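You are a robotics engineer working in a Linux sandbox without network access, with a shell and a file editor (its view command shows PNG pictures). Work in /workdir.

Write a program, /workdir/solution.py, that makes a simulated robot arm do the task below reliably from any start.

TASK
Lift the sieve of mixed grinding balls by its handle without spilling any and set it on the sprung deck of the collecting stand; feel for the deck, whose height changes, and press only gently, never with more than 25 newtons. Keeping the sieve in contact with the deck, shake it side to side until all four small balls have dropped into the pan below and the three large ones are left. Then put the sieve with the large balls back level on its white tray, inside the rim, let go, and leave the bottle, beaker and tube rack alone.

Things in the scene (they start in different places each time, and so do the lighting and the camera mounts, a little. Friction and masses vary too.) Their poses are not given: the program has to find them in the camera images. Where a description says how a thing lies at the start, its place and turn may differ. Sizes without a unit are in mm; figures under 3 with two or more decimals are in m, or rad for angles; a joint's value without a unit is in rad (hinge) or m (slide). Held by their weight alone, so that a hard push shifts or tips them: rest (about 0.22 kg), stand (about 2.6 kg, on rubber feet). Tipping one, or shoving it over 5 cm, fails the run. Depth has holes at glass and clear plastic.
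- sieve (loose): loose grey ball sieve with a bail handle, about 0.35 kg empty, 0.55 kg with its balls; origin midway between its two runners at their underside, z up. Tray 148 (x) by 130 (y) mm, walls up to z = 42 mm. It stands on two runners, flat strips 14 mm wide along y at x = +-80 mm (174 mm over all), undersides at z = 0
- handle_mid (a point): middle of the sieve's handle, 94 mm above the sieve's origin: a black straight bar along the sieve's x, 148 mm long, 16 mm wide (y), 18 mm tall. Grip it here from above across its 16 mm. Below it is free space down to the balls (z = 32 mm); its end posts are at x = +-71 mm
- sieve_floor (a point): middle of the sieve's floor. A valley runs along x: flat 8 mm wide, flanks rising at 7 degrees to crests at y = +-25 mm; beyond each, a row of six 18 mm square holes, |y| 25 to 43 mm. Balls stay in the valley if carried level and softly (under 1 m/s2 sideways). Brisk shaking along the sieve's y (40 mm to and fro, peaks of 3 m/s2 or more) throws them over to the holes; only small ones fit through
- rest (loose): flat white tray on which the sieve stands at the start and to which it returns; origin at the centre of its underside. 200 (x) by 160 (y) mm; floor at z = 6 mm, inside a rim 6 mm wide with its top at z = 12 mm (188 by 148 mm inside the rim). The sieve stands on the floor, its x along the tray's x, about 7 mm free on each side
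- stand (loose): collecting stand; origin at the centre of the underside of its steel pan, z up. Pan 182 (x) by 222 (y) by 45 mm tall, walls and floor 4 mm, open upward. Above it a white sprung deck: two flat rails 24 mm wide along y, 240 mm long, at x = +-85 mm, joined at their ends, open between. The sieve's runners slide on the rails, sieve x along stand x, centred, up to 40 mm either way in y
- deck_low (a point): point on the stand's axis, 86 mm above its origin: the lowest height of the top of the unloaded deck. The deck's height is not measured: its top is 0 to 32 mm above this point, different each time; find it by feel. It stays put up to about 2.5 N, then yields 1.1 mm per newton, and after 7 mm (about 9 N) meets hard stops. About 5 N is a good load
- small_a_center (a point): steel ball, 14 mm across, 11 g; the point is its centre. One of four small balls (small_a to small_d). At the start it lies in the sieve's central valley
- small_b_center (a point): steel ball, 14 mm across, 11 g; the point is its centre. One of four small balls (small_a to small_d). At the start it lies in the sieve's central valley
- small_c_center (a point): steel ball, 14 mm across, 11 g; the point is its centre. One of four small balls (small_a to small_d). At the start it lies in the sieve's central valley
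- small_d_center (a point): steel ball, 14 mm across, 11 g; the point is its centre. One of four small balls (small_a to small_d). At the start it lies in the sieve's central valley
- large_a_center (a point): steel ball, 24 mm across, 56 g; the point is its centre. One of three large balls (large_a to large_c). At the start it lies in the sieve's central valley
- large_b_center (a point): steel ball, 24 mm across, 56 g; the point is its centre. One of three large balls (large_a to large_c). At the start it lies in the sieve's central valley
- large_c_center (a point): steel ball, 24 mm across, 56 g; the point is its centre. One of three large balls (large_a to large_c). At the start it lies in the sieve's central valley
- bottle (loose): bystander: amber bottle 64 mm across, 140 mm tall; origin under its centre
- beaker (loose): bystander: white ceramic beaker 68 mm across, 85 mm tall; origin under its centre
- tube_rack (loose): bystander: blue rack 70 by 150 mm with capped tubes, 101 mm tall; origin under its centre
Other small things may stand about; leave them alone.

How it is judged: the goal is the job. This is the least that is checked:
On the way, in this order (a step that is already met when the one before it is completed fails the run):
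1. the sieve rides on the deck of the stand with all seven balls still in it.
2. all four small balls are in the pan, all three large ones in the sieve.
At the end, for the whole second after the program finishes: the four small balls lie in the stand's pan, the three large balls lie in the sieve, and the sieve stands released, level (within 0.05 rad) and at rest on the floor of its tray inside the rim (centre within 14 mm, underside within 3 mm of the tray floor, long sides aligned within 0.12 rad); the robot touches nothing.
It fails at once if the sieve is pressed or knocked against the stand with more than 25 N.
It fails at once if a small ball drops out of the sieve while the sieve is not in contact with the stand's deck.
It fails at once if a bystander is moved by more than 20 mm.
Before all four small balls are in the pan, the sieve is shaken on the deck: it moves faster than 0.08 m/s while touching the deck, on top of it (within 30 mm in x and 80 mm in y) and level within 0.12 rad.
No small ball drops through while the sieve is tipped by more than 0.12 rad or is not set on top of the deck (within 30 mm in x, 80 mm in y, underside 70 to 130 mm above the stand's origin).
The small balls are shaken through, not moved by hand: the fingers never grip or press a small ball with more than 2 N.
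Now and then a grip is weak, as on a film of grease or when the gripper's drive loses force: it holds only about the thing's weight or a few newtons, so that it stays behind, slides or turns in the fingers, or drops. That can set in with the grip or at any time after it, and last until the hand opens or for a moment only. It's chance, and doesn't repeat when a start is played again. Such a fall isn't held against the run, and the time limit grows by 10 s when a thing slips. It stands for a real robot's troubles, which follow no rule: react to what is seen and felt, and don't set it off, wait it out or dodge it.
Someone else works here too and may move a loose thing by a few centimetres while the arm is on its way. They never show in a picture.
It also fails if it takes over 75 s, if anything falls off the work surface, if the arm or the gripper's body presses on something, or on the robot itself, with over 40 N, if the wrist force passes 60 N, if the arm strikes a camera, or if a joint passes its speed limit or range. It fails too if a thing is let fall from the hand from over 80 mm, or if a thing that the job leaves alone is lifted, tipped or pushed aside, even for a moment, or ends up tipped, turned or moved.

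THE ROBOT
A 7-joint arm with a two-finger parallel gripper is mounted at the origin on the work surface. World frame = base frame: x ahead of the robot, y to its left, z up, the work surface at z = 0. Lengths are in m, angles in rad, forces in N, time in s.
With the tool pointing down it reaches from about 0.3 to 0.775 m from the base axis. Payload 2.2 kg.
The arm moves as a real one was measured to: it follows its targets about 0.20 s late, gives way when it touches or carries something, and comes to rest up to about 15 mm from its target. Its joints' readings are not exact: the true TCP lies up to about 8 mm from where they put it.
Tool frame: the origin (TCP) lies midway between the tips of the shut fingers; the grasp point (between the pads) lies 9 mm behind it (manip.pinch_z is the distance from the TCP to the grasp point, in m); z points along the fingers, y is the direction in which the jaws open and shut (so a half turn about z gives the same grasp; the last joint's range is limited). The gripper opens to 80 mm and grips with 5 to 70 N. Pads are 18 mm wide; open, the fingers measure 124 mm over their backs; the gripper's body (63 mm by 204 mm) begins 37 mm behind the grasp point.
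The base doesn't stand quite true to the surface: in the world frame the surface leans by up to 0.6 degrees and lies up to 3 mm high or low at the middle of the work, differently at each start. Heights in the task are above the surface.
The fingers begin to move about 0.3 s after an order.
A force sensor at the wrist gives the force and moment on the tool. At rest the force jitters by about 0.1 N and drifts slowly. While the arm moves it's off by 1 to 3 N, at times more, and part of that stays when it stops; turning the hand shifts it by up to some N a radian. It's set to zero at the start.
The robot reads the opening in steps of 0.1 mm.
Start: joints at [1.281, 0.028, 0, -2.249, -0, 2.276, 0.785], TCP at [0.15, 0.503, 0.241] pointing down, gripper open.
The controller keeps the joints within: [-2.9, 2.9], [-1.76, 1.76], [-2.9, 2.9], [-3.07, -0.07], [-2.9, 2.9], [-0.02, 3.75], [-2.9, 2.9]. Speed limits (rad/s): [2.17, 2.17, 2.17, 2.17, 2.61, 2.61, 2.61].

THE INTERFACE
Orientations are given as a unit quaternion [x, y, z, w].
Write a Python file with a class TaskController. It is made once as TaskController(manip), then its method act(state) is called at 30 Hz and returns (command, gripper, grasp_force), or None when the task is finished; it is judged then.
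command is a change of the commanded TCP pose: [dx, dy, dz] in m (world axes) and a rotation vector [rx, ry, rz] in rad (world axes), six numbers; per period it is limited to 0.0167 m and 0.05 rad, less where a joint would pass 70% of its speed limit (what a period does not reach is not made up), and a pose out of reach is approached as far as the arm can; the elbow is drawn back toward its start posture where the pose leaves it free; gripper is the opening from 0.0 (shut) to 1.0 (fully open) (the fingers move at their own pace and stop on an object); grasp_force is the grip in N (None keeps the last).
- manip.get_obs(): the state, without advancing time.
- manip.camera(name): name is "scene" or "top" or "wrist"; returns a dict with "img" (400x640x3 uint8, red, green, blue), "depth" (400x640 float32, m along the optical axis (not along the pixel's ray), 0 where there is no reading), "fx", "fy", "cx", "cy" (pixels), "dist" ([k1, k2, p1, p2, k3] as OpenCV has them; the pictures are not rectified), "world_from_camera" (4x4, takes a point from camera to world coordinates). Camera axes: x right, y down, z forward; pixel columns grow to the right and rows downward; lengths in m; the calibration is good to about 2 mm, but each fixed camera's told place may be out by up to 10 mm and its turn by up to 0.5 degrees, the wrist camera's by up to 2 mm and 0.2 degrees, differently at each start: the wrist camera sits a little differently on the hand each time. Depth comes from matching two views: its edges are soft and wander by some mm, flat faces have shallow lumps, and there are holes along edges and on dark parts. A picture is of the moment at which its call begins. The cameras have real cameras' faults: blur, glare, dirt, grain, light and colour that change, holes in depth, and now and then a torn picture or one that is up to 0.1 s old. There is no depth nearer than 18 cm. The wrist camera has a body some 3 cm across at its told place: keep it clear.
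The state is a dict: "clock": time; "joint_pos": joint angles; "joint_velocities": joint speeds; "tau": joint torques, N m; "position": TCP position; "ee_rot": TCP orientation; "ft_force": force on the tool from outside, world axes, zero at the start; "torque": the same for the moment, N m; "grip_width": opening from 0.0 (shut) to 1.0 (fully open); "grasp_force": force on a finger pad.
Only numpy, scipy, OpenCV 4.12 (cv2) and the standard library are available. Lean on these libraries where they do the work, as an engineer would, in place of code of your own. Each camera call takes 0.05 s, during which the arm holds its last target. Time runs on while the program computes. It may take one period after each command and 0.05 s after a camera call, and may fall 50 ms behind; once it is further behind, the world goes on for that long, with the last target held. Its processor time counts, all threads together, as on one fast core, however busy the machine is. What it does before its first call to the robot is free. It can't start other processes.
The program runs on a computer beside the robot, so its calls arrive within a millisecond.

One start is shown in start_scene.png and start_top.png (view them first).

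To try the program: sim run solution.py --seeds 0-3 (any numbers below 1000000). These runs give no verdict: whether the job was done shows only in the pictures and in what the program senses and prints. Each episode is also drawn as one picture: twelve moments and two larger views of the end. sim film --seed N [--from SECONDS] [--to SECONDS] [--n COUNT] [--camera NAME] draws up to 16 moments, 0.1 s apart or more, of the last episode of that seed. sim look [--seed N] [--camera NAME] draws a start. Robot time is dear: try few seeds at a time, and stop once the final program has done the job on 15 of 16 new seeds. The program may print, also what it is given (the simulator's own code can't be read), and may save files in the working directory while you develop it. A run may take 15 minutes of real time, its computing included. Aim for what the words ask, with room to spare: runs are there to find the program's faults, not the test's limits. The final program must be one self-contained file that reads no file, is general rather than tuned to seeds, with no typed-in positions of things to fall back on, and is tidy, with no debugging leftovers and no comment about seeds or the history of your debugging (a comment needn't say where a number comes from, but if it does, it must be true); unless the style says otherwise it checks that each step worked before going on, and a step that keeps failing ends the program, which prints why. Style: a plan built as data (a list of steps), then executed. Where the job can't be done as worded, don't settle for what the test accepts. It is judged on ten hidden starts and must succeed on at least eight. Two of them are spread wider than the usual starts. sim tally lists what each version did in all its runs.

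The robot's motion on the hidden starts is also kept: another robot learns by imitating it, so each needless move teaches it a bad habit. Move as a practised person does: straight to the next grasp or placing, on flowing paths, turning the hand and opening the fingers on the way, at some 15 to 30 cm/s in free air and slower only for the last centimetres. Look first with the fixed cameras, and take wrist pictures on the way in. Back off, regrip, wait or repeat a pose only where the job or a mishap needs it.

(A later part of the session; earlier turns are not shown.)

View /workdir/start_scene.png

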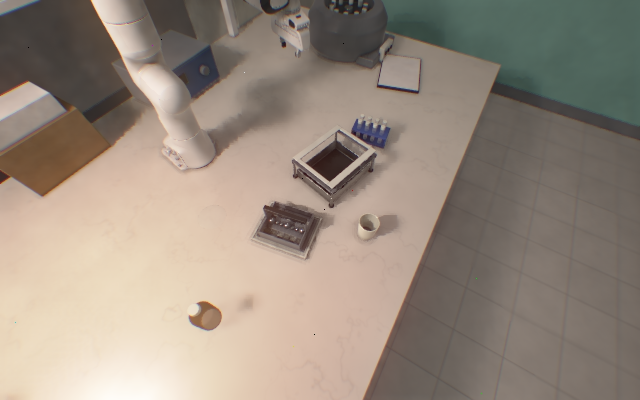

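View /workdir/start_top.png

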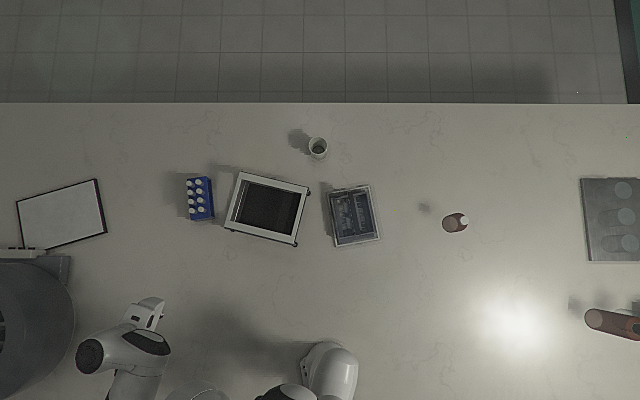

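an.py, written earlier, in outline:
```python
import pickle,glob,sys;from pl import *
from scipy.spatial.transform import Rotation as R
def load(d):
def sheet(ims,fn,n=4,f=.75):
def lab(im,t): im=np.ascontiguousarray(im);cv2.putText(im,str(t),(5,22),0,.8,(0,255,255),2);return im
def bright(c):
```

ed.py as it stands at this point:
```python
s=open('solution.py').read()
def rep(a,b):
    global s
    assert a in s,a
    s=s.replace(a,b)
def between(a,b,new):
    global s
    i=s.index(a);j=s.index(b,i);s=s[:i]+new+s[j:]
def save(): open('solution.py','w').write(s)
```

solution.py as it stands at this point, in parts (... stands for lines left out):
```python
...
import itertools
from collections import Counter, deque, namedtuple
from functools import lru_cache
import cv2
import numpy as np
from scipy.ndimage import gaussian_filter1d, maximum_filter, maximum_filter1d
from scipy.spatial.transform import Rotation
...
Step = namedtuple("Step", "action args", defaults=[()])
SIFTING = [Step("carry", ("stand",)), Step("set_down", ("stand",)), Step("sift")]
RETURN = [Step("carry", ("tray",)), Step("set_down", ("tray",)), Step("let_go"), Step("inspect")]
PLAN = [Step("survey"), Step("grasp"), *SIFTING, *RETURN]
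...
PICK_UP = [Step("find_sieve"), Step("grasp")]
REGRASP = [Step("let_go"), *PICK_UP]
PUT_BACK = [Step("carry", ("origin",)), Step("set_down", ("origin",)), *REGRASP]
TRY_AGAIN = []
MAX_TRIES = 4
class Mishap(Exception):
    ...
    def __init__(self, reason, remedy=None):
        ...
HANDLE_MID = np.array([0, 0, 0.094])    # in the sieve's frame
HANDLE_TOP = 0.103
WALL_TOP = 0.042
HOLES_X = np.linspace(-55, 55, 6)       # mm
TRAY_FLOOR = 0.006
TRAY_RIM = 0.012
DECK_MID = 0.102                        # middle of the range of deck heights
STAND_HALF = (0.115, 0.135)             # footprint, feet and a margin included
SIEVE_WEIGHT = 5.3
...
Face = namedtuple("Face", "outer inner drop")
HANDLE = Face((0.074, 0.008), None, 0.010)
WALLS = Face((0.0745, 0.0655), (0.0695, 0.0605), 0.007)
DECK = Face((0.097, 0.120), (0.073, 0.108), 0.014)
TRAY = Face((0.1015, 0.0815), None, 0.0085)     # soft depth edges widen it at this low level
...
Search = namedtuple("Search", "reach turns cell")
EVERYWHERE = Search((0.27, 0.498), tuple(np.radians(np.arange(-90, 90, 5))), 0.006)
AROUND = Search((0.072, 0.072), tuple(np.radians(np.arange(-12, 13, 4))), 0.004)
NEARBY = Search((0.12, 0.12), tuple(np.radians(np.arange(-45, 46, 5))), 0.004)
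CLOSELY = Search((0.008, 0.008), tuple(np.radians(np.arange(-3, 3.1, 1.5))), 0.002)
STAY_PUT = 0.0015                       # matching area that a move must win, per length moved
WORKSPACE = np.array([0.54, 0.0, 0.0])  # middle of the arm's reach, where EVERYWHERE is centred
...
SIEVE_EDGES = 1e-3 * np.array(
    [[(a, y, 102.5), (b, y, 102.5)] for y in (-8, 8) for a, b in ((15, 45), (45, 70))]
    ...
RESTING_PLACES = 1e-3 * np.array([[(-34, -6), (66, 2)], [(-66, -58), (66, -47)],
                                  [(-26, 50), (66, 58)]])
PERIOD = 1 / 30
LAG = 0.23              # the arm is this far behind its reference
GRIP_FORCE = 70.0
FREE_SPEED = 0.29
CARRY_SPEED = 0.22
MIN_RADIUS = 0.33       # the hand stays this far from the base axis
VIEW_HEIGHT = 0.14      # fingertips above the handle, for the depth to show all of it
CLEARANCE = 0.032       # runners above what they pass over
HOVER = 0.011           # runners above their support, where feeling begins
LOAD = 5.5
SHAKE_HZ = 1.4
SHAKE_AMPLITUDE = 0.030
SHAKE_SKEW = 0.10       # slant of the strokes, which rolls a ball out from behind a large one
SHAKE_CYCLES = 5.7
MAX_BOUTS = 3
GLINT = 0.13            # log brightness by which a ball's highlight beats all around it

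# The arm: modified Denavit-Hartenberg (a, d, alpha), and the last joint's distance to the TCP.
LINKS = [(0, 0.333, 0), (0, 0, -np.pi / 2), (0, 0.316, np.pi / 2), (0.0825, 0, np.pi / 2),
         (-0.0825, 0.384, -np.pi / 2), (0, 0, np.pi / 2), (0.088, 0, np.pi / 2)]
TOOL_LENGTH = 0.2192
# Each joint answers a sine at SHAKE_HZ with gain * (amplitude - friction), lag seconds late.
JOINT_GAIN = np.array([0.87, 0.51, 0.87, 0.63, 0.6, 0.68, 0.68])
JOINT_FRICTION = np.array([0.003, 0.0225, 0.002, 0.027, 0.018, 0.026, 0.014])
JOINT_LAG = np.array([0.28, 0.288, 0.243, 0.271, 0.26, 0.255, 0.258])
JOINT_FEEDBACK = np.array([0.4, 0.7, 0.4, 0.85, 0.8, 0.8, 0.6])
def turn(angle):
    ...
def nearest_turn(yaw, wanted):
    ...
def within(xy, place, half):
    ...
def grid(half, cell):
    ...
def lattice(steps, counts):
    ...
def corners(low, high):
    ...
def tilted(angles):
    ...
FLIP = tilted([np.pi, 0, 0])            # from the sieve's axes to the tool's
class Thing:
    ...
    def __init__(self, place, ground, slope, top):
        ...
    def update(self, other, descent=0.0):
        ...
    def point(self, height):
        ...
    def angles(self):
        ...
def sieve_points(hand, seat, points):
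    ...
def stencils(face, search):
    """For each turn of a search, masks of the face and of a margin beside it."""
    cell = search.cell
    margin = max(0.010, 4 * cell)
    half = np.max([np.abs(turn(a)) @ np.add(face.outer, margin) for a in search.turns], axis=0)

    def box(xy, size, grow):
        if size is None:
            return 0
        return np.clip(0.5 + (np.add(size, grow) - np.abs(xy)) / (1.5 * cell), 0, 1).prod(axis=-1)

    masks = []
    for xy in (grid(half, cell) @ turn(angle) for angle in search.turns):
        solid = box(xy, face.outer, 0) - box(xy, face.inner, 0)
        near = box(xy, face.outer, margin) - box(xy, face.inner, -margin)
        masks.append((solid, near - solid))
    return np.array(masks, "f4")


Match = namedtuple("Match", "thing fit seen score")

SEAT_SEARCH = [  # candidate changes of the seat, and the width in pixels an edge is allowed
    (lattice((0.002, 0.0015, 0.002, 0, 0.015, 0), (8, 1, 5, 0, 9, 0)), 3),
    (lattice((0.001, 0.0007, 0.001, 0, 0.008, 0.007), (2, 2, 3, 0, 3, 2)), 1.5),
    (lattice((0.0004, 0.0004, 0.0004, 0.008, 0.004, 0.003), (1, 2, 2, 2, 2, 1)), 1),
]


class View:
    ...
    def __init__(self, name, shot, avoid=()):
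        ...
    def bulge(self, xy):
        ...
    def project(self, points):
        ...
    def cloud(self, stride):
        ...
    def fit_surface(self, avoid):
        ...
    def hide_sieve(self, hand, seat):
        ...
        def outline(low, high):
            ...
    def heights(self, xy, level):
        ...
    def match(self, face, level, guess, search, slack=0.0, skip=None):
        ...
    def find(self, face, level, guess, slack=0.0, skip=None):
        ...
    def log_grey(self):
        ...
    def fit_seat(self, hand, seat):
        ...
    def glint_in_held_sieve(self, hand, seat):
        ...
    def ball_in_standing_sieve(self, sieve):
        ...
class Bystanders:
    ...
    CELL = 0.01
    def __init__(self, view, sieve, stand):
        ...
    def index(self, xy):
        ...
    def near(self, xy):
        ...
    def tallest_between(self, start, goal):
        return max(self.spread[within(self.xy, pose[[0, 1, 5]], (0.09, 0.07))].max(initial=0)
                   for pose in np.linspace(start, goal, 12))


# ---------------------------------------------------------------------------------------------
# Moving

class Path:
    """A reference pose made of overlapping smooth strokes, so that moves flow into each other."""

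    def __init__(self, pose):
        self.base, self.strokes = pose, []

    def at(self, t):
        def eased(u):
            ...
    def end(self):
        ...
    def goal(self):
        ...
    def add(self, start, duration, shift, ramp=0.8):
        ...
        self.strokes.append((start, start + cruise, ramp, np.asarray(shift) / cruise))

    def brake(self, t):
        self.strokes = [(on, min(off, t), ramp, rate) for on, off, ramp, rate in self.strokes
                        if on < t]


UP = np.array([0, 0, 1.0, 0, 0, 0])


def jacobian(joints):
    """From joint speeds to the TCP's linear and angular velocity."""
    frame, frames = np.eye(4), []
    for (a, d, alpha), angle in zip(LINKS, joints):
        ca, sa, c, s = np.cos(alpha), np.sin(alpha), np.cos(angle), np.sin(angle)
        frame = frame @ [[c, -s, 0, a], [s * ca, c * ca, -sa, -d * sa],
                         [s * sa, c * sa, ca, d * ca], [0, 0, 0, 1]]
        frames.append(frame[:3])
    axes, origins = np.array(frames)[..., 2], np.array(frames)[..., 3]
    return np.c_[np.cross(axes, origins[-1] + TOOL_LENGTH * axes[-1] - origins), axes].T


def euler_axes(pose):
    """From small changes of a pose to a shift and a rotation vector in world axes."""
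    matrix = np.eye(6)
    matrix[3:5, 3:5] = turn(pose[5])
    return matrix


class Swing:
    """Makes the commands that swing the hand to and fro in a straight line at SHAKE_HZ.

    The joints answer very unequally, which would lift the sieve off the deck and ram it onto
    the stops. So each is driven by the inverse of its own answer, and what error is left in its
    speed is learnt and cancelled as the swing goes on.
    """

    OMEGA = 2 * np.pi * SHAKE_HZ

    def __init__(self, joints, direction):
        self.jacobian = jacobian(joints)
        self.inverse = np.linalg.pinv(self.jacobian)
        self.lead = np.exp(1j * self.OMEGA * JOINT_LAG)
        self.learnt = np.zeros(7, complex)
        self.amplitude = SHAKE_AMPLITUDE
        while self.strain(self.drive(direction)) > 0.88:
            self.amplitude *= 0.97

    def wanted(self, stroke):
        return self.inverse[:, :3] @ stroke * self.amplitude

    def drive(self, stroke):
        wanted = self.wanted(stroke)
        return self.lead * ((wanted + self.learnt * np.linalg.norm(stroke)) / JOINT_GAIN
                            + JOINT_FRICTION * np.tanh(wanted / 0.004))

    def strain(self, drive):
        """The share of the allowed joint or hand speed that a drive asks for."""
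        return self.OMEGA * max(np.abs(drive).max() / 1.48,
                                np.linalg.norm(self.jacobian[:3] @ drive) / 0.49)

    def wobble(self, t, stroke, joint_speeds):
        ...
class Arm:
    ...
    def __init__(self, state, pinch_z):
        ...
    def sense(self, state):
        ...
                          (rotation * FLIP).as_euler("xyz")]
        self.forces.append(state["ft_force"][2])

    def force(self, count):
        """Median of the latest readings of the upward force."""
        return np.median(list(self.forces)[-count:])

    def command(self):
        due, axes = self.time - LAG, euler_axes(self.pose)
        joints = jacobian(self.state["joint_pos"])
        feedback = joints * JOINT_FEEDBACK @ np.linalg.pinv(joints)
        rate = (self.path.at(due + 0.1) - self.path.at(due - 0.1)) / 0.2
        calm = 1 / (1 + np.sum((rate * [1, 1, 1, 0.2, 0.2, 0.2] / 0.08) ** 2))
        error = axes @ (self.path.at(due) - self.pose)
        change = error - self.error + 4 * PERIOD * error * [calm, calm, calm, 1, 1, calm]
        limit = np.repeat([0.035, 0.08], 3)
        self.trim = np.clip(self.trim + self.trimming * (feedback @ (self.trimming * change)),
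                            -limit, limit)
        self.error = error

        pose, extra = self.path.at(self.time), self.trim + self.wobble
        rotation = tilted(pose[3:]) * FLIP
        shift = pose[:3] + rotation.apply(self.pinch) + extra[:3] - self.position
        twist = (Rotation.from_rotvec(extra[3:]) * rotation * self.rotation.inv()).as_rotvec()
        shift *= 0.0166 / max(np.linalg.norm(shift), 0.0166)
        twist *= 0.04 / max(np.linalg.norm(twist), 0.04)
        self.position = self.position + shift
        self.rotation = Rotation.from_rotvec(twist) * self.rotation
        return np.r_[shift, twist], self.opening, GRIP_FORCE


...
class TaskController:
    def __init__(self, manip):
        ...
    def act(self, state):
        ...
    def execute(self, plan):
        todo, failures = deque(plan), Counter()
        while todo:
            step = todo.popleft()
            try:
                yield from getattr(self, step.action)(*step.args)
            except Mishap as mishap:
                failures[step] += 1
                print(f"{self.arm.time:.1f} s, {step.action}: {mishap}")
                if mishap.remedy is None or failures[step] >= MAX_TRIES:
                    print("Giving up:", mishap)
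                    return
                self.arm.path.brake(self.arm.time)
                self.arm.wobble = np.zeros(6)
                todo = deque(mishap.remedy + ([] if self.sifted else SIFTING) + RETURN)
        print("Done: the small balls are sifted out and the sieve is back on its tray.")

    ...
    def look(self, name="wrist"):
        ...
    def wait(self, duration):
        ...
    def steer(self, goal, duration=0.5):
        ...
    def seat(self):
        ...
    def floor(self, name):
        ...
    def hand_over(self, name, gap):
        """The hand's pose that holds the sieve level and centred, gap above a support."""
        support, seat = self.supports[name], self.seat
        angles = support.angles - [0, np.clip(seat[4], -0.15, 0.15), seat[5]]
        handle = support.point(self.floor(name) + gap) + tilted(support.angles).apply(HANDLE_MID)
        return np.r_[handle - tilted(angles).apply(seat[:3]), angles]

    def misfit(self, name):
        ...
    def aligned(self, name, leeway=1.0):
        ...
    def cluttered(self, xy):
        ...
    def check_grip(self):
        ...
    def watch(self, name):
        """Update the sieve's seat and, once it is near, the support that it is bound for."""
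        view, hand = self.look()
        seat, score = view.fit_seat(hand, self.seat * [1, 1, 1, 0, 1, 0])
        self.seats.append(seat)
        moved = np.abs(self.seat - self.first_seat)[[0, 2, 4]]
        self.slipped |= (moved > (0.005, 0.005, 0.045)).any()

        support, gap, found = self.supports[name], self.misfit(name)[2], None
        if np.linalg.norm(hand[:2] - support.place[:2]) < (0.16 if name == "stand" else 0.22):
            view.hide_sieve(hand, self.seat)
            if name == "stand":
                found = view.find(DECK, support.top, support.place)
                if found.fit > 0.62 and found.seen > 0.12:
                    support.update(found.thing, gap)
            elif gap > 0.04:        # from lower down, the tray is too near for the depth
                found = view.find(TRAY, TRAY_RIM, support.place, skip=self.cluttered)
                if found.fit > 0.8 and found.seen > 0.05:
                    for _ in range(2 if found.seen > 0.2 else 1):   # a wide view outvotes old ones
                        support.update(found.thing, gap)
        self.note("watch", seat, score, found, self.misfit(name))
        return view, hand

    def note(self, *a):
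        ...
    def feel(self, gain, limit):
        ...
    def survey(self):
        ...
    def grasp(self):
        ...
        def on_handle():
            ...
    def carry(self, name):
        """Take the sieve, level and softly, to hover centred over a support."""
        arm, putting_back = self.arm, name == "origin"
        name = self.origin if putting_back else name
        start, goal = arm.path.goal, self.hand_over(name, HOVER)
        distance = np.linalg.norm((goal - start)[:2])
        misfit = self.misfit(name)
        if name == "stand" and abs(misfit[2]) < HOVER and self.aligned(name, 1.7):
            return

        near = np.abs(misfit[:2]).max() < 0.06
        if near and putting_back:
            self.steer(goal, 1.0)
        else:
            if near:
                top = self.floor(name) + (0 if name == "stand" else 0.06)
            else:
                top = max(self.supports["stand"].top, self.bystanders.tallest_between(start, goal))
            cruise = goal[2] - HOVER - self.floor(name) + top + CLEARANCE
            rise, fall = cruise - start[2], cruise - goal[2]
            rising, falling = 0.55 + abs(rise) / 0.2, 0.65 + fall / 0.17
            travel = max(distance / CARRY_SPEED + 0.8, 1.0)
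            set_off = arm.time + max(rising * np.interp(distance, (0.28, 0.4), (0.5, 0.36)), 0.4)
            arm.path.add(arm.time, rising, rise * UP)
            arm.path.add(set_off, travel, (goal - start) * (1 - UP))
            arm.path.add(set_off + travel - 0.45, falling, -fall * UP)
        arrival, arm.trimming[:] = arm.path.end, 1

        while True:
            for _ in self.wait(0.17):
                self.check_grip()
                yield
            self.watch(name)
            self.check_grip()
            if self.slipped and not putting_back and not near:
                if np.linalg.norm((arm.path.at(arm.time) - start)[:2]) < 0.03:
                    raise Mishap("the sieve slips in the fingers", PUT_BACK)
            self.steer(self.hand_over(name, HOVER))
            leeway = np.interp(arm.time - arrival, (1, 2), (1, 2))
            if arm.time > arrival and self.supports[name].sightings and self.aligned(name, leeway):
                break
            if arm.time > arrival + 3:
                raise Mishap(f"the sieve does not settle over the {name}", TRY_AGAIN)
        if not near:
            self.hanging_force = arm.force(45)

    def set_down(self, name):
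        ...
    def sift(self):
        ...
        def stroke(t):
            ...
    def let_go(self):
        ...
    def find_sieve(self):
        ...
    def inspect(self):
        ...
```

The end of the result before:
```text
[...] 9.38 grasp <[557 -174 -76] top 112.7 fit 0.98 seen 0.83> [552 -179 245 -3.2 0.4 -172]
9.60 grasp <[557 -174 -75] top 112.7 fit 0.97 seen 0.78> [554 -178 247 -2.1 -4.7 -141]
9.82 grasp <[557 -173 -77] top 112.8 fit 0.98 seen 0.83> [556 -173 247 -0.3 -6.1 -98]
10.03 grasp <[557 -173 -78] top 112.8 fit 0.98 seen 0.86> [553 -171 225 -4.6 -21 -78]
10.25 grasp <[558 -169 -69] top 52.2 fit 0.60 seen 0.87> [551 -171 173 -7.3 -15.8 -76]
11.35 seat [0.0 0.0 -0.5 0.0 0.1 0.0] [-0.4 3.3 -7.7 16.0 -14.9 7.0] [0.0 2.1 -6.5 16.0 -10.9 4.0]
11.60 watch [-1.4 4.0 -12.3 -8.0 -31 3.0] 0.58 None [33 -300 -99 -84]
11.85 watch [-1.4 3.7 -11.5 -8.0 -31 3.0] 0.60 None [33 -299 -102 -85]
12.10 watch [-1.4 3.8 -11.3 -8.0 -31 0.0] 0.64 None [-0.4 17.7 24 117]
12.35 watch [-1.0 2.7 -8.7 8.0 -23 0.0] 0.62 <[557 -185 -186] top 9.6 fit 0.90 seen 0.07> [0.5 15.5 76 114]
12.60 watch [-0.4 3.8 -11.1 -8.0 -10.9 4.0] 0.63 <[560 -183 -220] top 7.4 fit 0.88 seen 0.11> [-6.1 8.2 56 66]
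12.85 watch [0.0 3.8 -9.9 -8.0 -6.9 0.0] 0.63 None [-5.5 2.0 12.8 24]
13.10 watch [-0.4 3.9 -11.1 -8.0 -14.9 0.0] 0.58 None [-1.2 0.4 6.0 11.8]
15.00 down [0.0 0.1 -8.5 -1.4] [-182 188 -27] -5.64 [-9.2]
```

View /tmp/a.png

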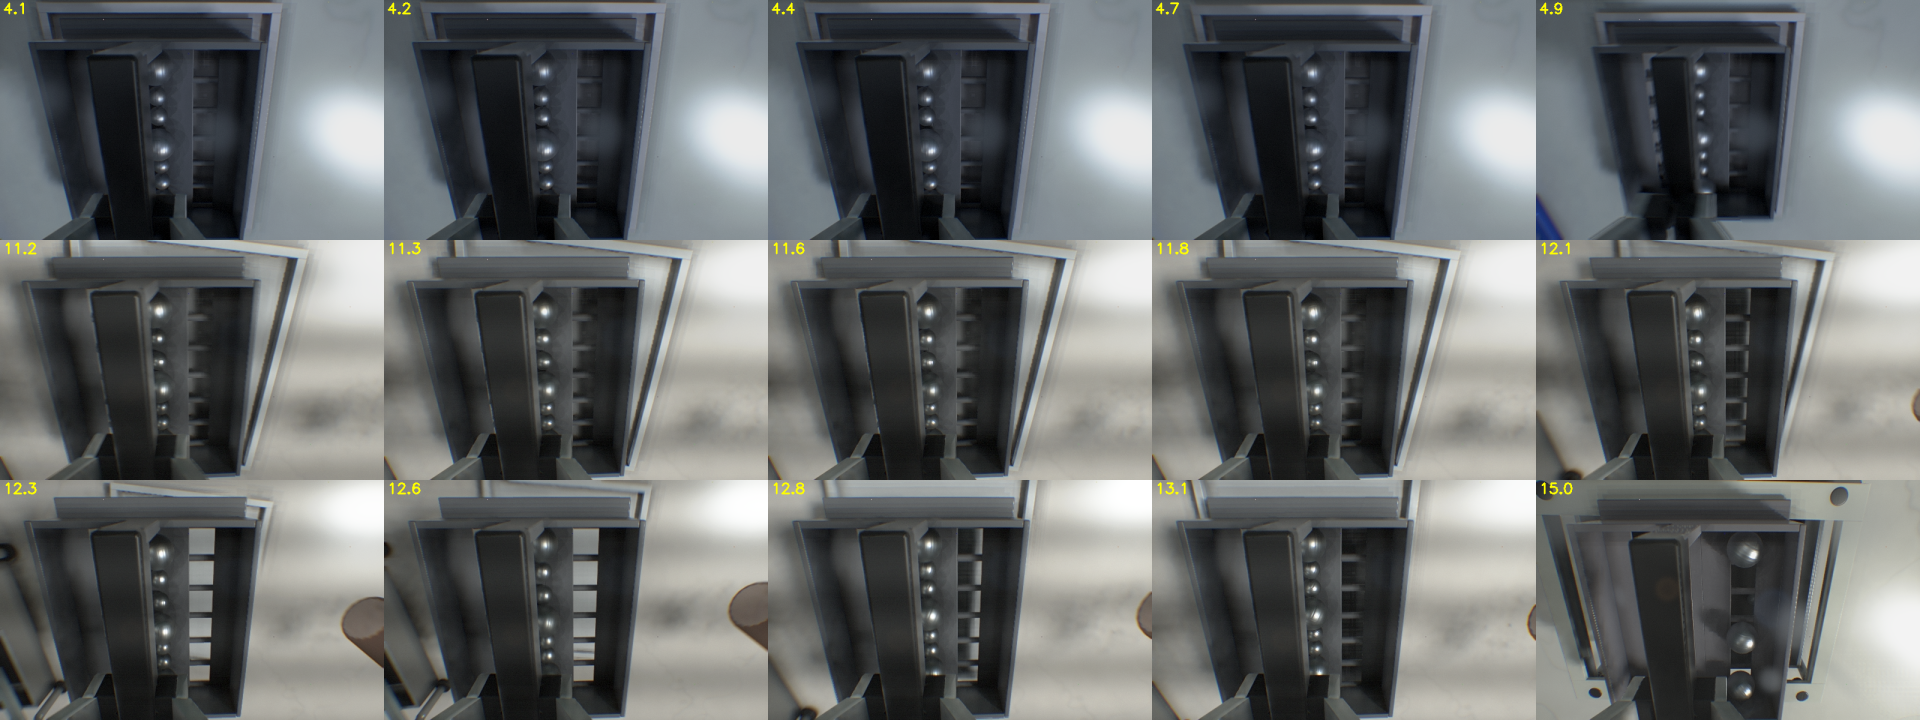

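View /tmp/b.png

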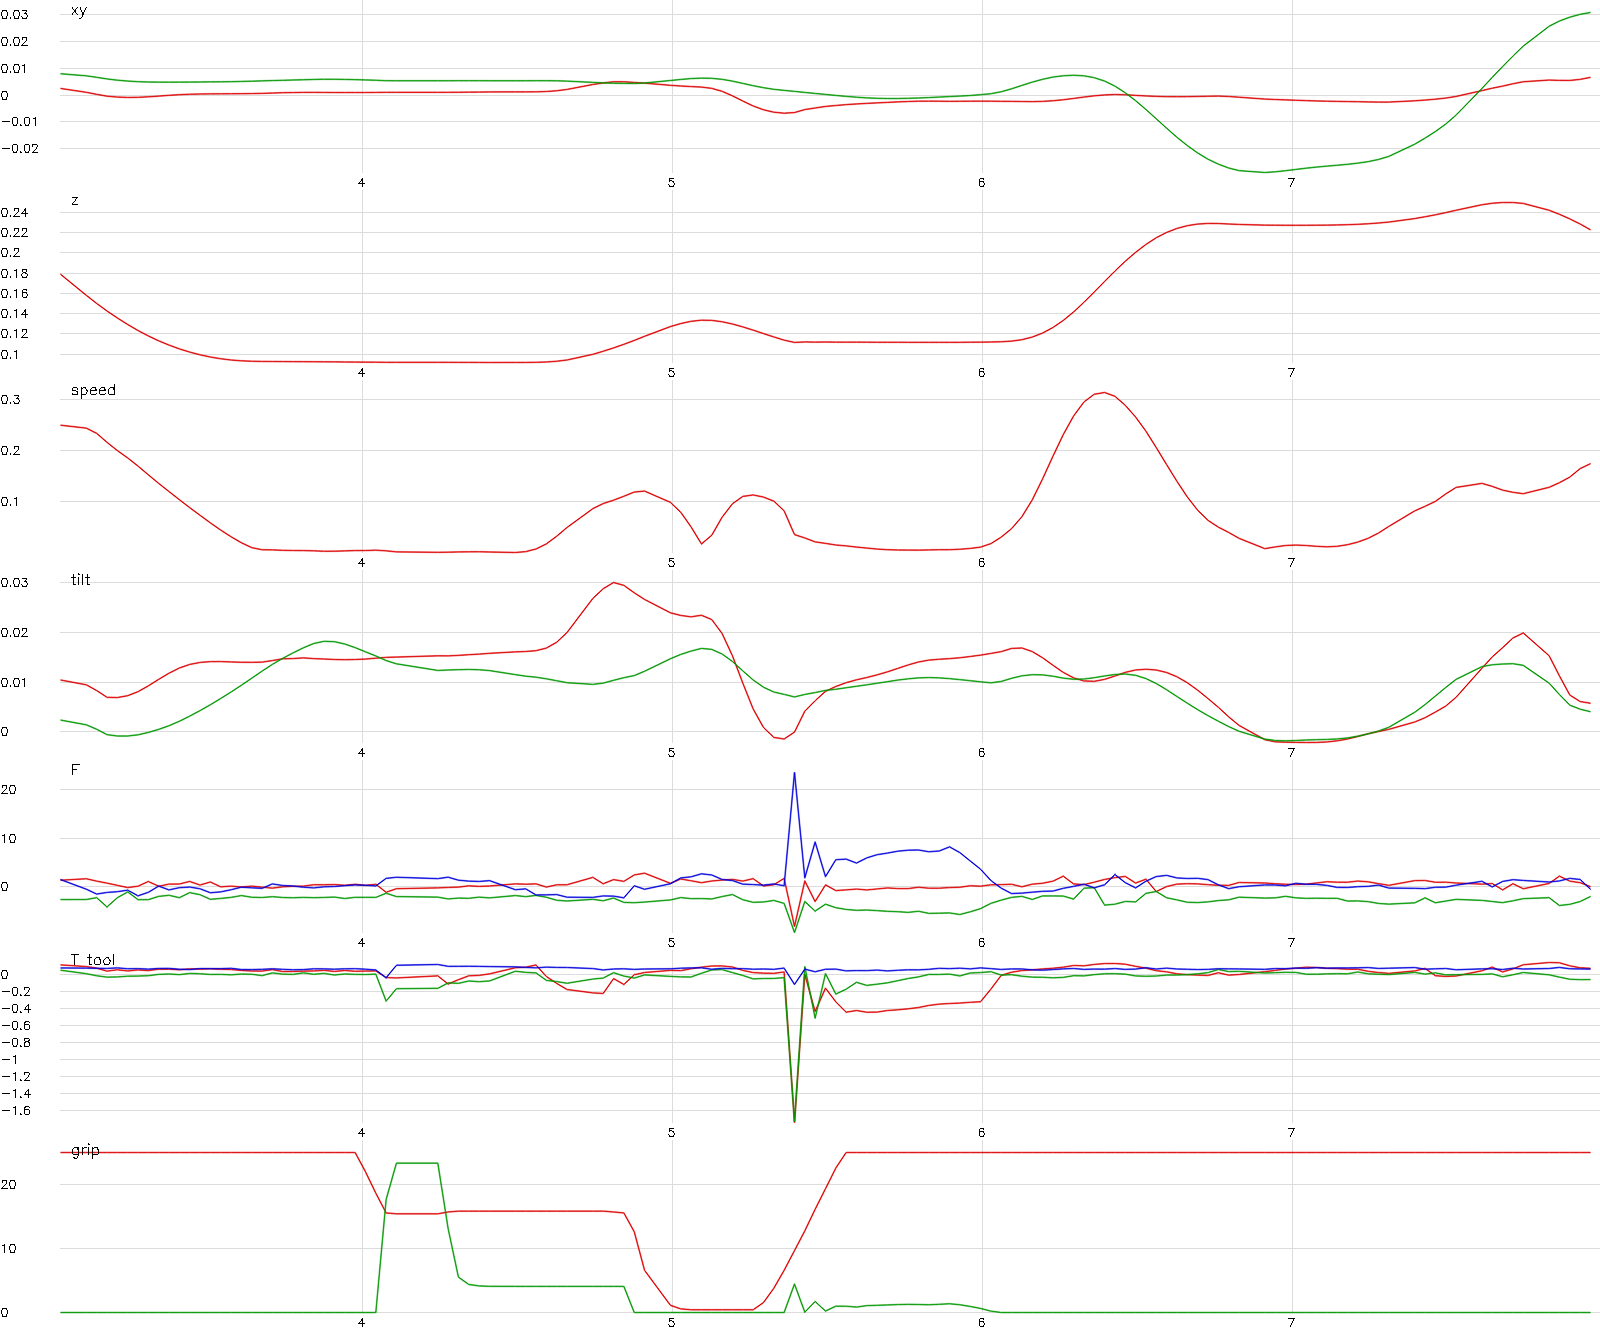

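```bash
cd /workdir; cat > t5.py <<'E'
from an import *;from solution import *
np.set_printoptions(precision=1,suppress=True,linewidth=200)
ims=[]
for dn,t in(('200015',11.25),('200015',12.55),('200015',4.9),('199173',15.0)):
    log,pics=load(dn);n,o,c=min(pics,key=lambda p:abs(p[1]['clock']-t));v=View(n,c);hand=Arm(o,.0088).pose
    for s0 in (np.array([0,0,-.01,0,0,0]),np.zeros(6)):
        seat,sc=v.fit_seat(hand,s0);print(dn,t,seat*1e3,sc)
    im=cv2.resize(bright(c),None,fx=1.5,fy=1.5,interpolation=cv2.INTER_CUBIC)
    for e in SIEVE_EDGES:
        for p in v.project(sieve_points(hand,seat,np.linspace(*e,7))): cv2.circle(im,tuple(np.round((p+.5)*1.5-.5).astype(int)),1,(0,0,255),-1)
    ims.append(im)
sheet(ims,'/tmp/a.png',2,1)
xy=grid((.075,.067),.001)
E
python3 t5.py
```

View /tmp/a.png

```text
200015 11.25 [ -0.4   3.3  -9.8   8.  -15.    7. ] 0.5301939
200015 11.25 [ -0.4   3.3  -9.8   8.  -15.    7. ] 0.5301939
200015 12.55 [ 0.   2.1 -6.   8.  -7.   0. ] 0.64075124
200015 12.55 [ 0.   2.1 -6.   8.  -7.   0. ] 0.64075124
200015 4.9 [-1.   0.1  2.6 -8.  -7.   3. ] 0.6177093
200015 4.9 [-1.   0.   3.4 -8.  -3.   3. ] 0.61299497
199173 15.0 [ -1.6  -1.6   0.8   8.  -11.    3. ] 0.5984507
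199173 15.0 [ -1.6  -1.6   1.4   8.  -13.   -4. ] 0.6005115
```

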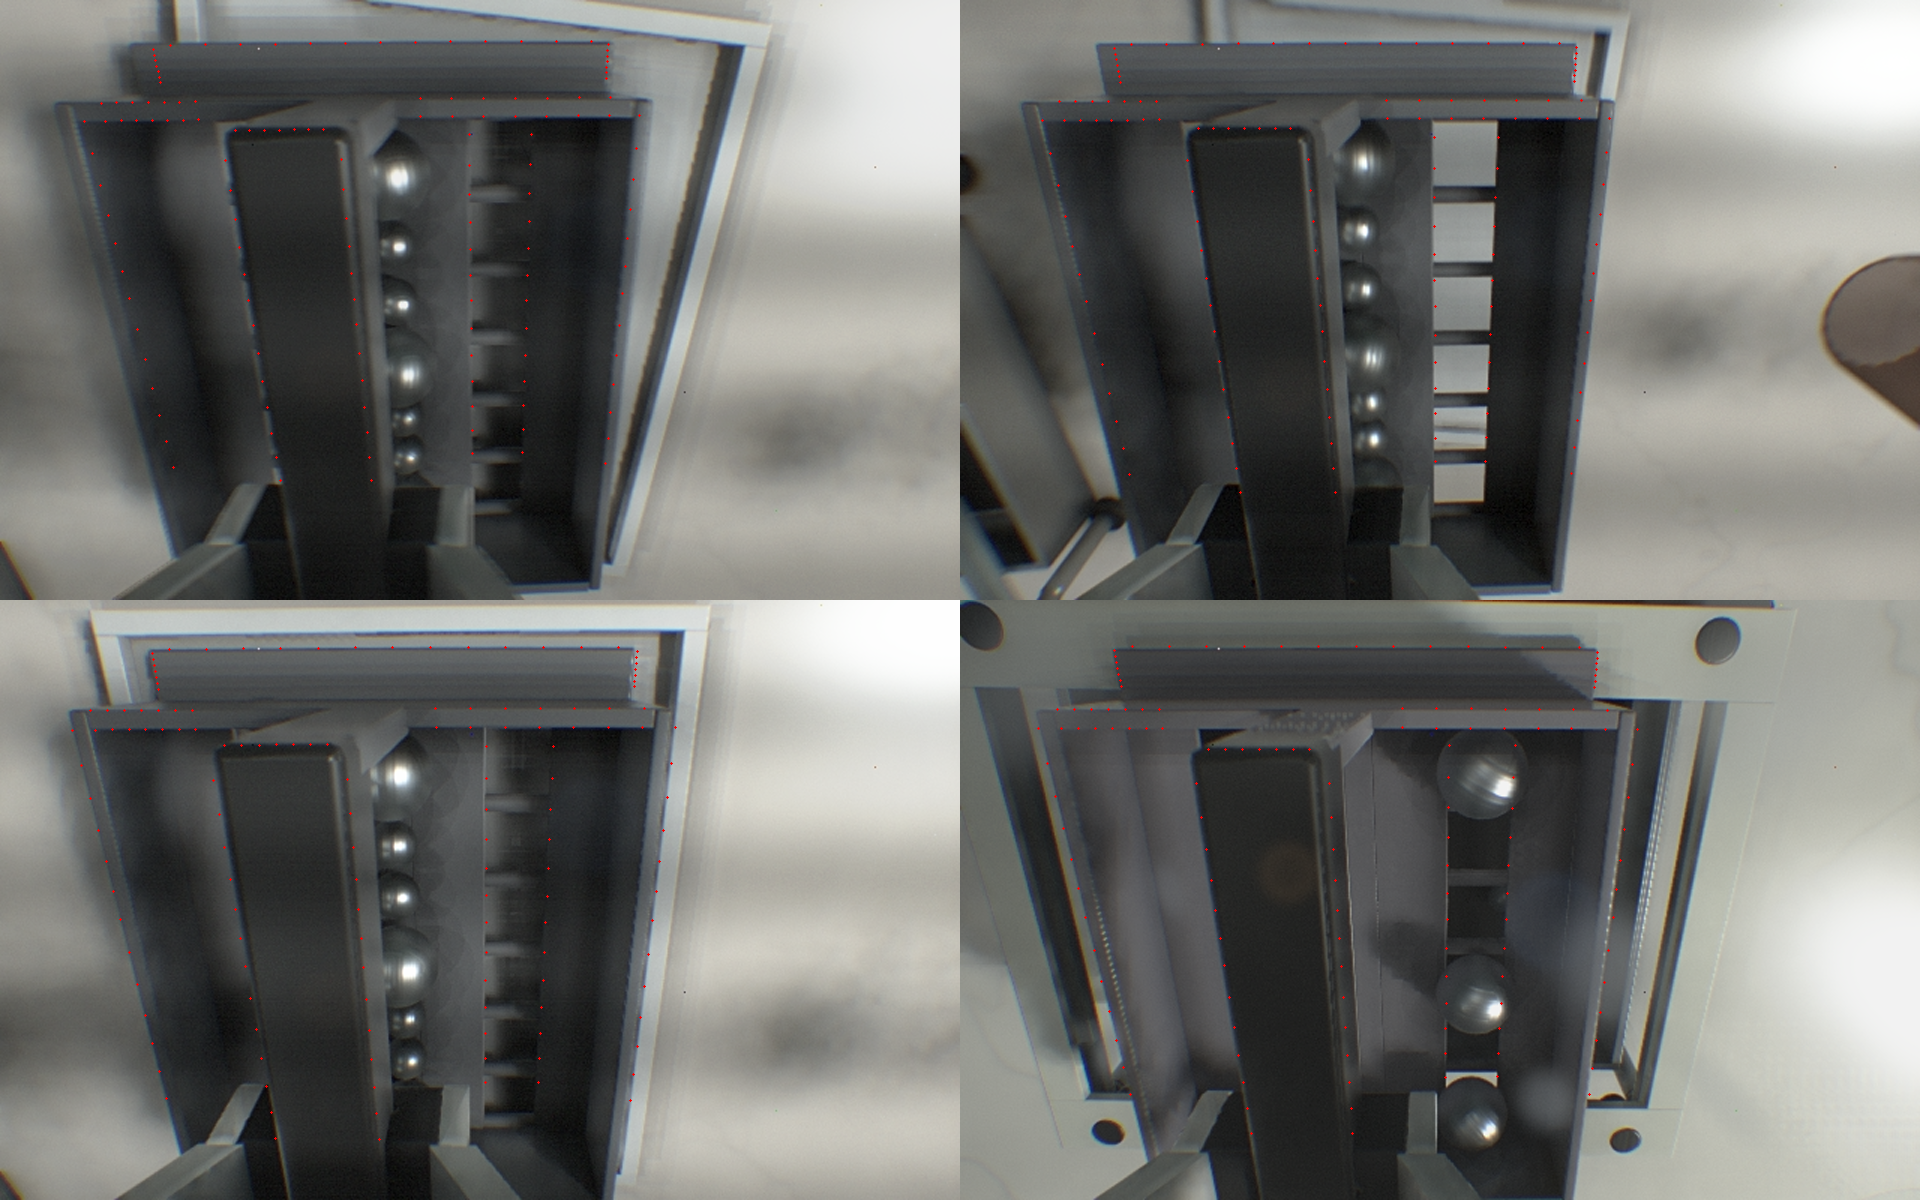

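```bash
cd /workdir; python3 - <<'E'
from ed import *
between('    (lattice((0.002, 0.0015','\n]\n','''    (lattice((0.002, 0, 0.003, 0.025, 0.015, 0), (8, 0, 3, 2, 9, 0)), 3),
    (lattice((0, 0.001, 0.0015, 0.012, 0.01, 0.008), (0, 3, 6, 5, 1, 1)), 1.5),
    (lattice((0.001, 0.0007, 0.001, 0.007, 0.008, 0.006), (2, 1, 2, 1, 3, 1)), 1.5),
    (lattice((0.0004, 0.0004, 0.0005, 0.004, 0.004, 0.003), (1, 1, 2, 1, 2, 1)), 1),''')
rep('self.seat * [1, 1, 1, 0, 1, 0]','self.seat * [1, 0, 1, 1, 1, 0]')
rep('[[0, 2, 4]]\n        self.slipped |= (moved > (0.005, 0.005, 0.045)).any()','[[0, 2, 3, 4]]\n        self.slipped |= (moved > (0.005, 0.006, 0.06, 0.05)).any()')
rep('support.angles - [0, np.clip(seat[4], -0.15, 0.15), seat[5]]','support.angles - np.clip(seat[3:], -0.15, 0.15)')
rep('GLINT = 0.13 ','GLINT = 0.2  ')
between('class Path:','def jacobian','''UP = np.array([0, 0, 1.0, 0, 0, 0])

# The speed eases up to rate from time on, and back to zero from off; at cut it stops short.
Stroke = namedtuple("Stroke", "on off ramp rate cut")


class Path:
    """A reference pose made of overlapping smooth strokes, so that moves flow into each other."""

    def __init__(self, pose):
        self.base, self.strokes = pose, []

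    def at(self, t):
        def eased(u):
            return 0 if u <= 0 else u ** 3 - u ** 4 / 2 if u < 1 else u - 0.5

        def travelled(on, off, ramp, rate, cut):
            until = min(t, cut)
            return rate * (ramp * (eased((until - on) / ramp) - eased((until - off) / ramp)))

        return self.base + sum(travelled(*stroke) for stroke in self.strokes)

    @property
    def end(self):
        return max((min(s.off + s.ramp, s.cut) for s in self.strokes), default=0.0)

    @property
    def goal(self):
        return self.at(self.end)

    def add(self, start, duration, shift, ramp=0.8):
        ramp = min(ramp, duration / 2)
        cruise = duration - ramp
        self.strokes.append(Stroke(start, start + cruise, ramp, shift / cruise, np.inf))

    def forget(self, t):
        """Fold the strokes that were over by t into the base."""
        before = self.at(t)
        self.strokes = [s for s in self.strokes if min(s.off + s.ramp, s.cut) > t]
        self.base = self.base + before - self.at(t)

    def brake(self, t):
        """Stop at once in height, and softly sideways so that the balls stay put."""
        begun = [s for s in self.strokes if s.on < t]
        self.strokes = ([s._replace(rate=s.rate * UP, cut=min(s.cut, t)) for s in begun]
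                        + [s._replace(rate=s.rate * (1 - UP), off=min(s.off, t)) for s in begun])


''')
rep('''    def command(self):
''','''    def halt(self):
        """Call off the move; a descent in free air is taken back to where the hand has got."""
        self.path.brake(self.time)
        self.wobble = np.zeros(6)
        ahead = self.pose[2] - self.path.goal[2]
        if ahead > 0 and self.trimming[2]:
            self.path.add(self.time, 0.15, ahead * UP)

    def command(self):
        self.path.forget(self.time - 1)
''')
rep('''                self.arm.path.brake(self.arm.time)
                self.arm.wobble = np.zeros(6)
''','''                self.arm.halt()
''')
rep('''        if near and putting_back:
            self.steer(goal, 1.0)
''','''        if near and putting_back:
            for _ in self.wait(0.4):    # a sieve that is staying behind leaves the fingers now
                self.check_grip()
                yield
            if self.misfit(name)[2] < HOVER:
                return
            self.steer(goal, 0.6 + abs(start[2] - goal[2]) / 0.12)
''')
save()
E
cat > t6.py <<'E'
from an import *;from solution import *
import time
np.set_printoptions(precision=0,suppress=True,linewidth=200)
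for dn in sys.argv[1:]:
    log,pics=load(dn);S=[];seat=deque(maxlen=3);T=[];out=[]
    for n,o,c in pics+[(0,{'grasp_force':0},0)]:
        if o['grasp_force']<20:
            if S: S=np.array(S)*1e3;m=np.median(S,0);out.append(f'{m} dev {np.abs(S-m).max(0)}');S=[];seat.clear()
            continue
        v=View(n,c);t=time.process_time();s,_=v.fit_seat(Arm(o,.0088).pose,np.median(seat,0)*[1,0,1,1,1,0] if len(seat)>1 else np.zeros(6));T.append(time.process_time()-t);seat.append(s)
        if len(seat)>2:S.append(np.median(seat,0))
    print(dn,*out,round(np.mean(T),3),sep=' | ')
E
L=($(ls data | grep run_ | cut -c5-10)); for i in 0 1 2 3; do python3 t6.py $(for k in ${!L[@]}; do [ $((k%4)) = $i ] && echo ${L[k]}; done) > /tmp/o$i & done; wait; cat /tmp/o[0-3] | sort
```

```text
174594 | [-3. -1.  0. -2. 71. -3.] dev [ 1.  1.  5. 65. 98. 11.] | 0.108
174771 | [ -5.   1.   1.  -8. 112.  -2.] dev [  4.   1.   3.  63. 108.   6.] | 0.089
181624 | [-2. -1. -0. -6. -6.  3.] dev [ 1.  0.  1.  8. 15.  8.] | 0.097
181678 | [-3.  1.  3. -9.  8.  0.] dev [ 0.  1.  1. 11. 73.  5.] | 0.101
181711 | [-3. -1.  4. -7.  3. -3.] dev [ 2.  2.  1. 26. 71.  6.] | 0.095
187205 | [-3.  1. -0. -4.  3. -5.] dev [ 0.  1.  0. 10. 10.  8.] | 0.091
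187236 | [-3. -1.  1.  0. -5. -5.] dev [ 1.  0.  1. 10. 10.  8.] | 0.1
187260 | [ -5.  -1.   2.  -7. -11.  -5.] dev [ 1.  3. 10. 48. 20.  5.] | 0.104
188967 | [ -2.  -1.   3.  -3. -14.   2.] dev [ 1.  1.  4. 27. 22.  5.] | 0.106
189036 | [-3. -1.  3. -2. -7. -5.] dev [ 1.  1.  4. 27.  8.  8.] | 0.105
189359 | [ -3.  -1.  -0.   3. -12.  -1.] dev [ 0.  0.  2. 12.  9.  7.] | [-0. -1. -2.  7. -8.  1.] dev [ 1.  3.  8. 41. 19.  6.] | 0.107
192329 | [-3.  0.  1.  2. -8.  4.] dev [0. 1. 1. 7. 6. 4.] | 0.124
192397 | [ -5.   0.  -4. -31. -16.  -3.] dev [ 2.  2.  6. 35. 18.  6.] | 0.114
192462 | [-3.  0.  3. -4. -2.  0.] dev [0. 0. 1. 4. 6. 3.] | 0.12
192493 | [-3.  0. -2. -2. -1.  3.] dev [0. 0. 0. 8. 4. 3.] | 0.122
193040 | [-5. -1. -0. -3. -8.  3.] dev [0. 1. 1. 7. 8. 8.] | 0.121
193128 | [-4. -1.  2.  4. -9.  2.] dev [ 0.  1.  4. 27.  4.  8.] | 0.1
194786 | [ -5.  -0.   1. -15. -13.   3.] dev [ 0.  0.  0. 11.  1.  0.] | [  0.  -2.  -2.   3. -11.   3.] dev [ 1.  1.  6. 23. 14.  6.] | 0.111
195455 | [-2. -1. -1.  4. -6. -4.] dev [ 0.  1.  2. 10.  7.  2.] | [-0. -1. -1.  5. -3. -2.] dev [ 2.  3. 11. 46. 24.  3.] | 0.103
195998 | [  0.   1.   2.   3. -12.   1.] dev [ 1.  1.  1.  6. 11.  4.] | [ 1.  1. -3.  2. 22.  3.] dev [0. 0. 0. 3. 4. 3.] | 0.11
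196527 | [-2. -0.  3. -3. -5.  3.] dev [  5.   1.   6.  24. 109.   6.] | [ 0. -0. -1.  2. -1. -3.] dev [ 0.  3.  5. 34.  5.  4.] | 0.117
198023 | [ 0. -0.  1. -3. -5.  3.] dev [ 0.  0.  0.  7. 10.  6.] | [ 1. -0. -0.  3. -3.  0.] dev [ 0.  3.  4. 30.  4.  5.] | 0.108
198655 | [ 2.  1. -2.  6. -7.  0.] dev [ 3.  1.  4. 33. 10.  9.] | 0.101
199173 | [-2. -1.  1.  2. -5.  0.] dev [0. 1. 1. 8. 8. 3.] | 0.123
200015 | [-1.  0.  3. -3. -3.  2.] dev [0. 0. 0. 3. 0. 4.] | [ 0.  1. -5. 26. -7.  3.] dev [ 1.  1.  4. 13.  6.  4.] | [ 2.  0. -2.  5. -1.  3.] dev [ 0.  1.  4. 20.  4.  6.] | 0.11
```

```bash
cd /workdir; export OPENBLAS_NUM_THREADS=1; cat > t7.py <<'E'
from an import *;from solution import *
import solution
solution.SEAT_SEARCH[:]=[(lattice((0.002, 0.0015, 0.002, 0, 0.015, 0), (4, 1, 2, 0, 3, 0)), 3),(lattice((0.001, 0.0007, 0.001, 0, 0.008, 0.007), (2, 2, 3, 0, 3, 2)), 1.5),(lattice((0.0004, 0.0004, 0.0004, 0.004, 0.004, 0.003), (1, 2, 2, 2, 2, 1)), 1)]
acc=0;n_=0
for dn in '187205 187236 188967 189036 192329 192397 192462 192493 193040 193128 199173 181624'.split():
    log,pics=load(dn);seat=np.zeros(6)
    for n,o,c in pics[::3]:
        if o['grasp_force']<20: continue
        v=View(n,c);hand=Arm(o,.0088).pose;seat,_=v.fit_seat(hand,seat*[1,0,1,0,1,0])
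        g=v.log_grey();g=cv2.GaussianBlur(g,(0,0),.8);m=np.hypot(cv2.Sobel(g,-1,1,0),cv2.Sobel(g,-1,0,1))/8;m=m/(m+.04)
        xy=grid((.095,.08),.00025)[::-1,::-1]
        acc=acc+np.hstack([cv2.remap(m,v.project(sieve_points(hand,seat,np.dstack([xy,z+0*xy[...,0]]))),None,cv2.INTER_LINEAR) for z in(.010,.042)]+[cv2.remap(m,v.project(sieve_points(hand,seat,np.dstack([xy*[1,.3],.103+0*xy[...,0]]))),None,cv2.INTER_LINEAR)]);n_+=1
a=acc/n_;cv2.imwrite('/tmp/a.png',np.clip(a*400,0,255))
from scipy.signal import find_peaks
for k,(z,sc,r) in enumerate(((10,1,(150,450)),(42,1,(120,450)),(103,.3,(100,300)))):
    p=a[r[0]:r[1],641*k:641*(k+1)].mean(0);print(z,[(round((80-i/4)*sc,1),round(float(p[i]),2)) for i in map(int,find_peaks(p,prominence=.03)[0])])
for k,(z,r) in enumerate(((10,(430,480)),(42,(480,540)),(103,(260,380)))):
    p=a[:,641*k+r[0]:641*k+r[1]].mean(1);print(z,[(round(95-i/4,1),round(float(p[i]),2)) for i in map(int,find_peaks(p,prominence=.04)[0])])
E
python3 t7.py
```

View /tmp/a.png

```text
10 [(63.0, 0.44), (57.2, 0.31), (46.5, 0.73), (14.2, 0.58), (12.2, 0.58), (4.8, 0.53), (-3.8, 0.49), (-25.2, 0.72), (-43.0, 0.68), (-55.5, 0.34), (-63.5, 0.45), (-71.2, 0.72), (-75.2, 0.69)]
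42 [(65.0, 0.71), (61.2, 0.46), (46.5, 0.43), (41.8, 0.31), (33.0, 0.74), (7.0, 0.59), (5.2, 0.58), (-0.2, 0.55), (-7.5, 0.49), (-24.8, 0.72), (-39.0, 0.68), (-48.8, 0.34), (-55.5, 0.46), (-61.8, 0.74), (-64.8, 0.72)]
103 [(15.0, 0.36), (11.3, 0.32), (7.6, 0.76), (-6.4, 0.6), (-7.9, 0.65), (-10.6, 0.55), (-14.0, 0.45)]
10 [(92.8, 0.32), (87.0, 0.72), (83.0, 0.31), (80.2, 0.49), (77.8, 0.33), (74.2, 0.56), (71.2, 0.55), (66.2, 0.81), (59.5, 0.44), (49.0, 0.64), (43.8, 0.66), (26.2, 0.73), (21.0, 0.77), (3.5, 0.72), (-2.0, 0.72), (-19.2, 0.7), (-25.0, 0.7), (-42.0, 0.77), (-47.8, 0.79), (-64.8, 0.69)]
42 [(86.5, 0.65), (83.2, 0.29), (81.0, 0.45), (79.0, 0.3), (76.2, 0.57), (74.0, 0.58), (70.0, 0.89), (64.5, 0.53), (62.2, 0.45), (-42.5, 0.53)]
103 [(85.5, 0.42), (84.0, 0.25), (82.8, 0.33), (79.5, 0.47), (76.8, 0.47), (74.0, 0.78), (72.8, 0.56), (6.2, 0.3)]
[ WARN:0@49.940] global loadsave.cpp:1063 imwrite_ Unsupported depth image for selected encoder is fallbacked to CV_8U.
```

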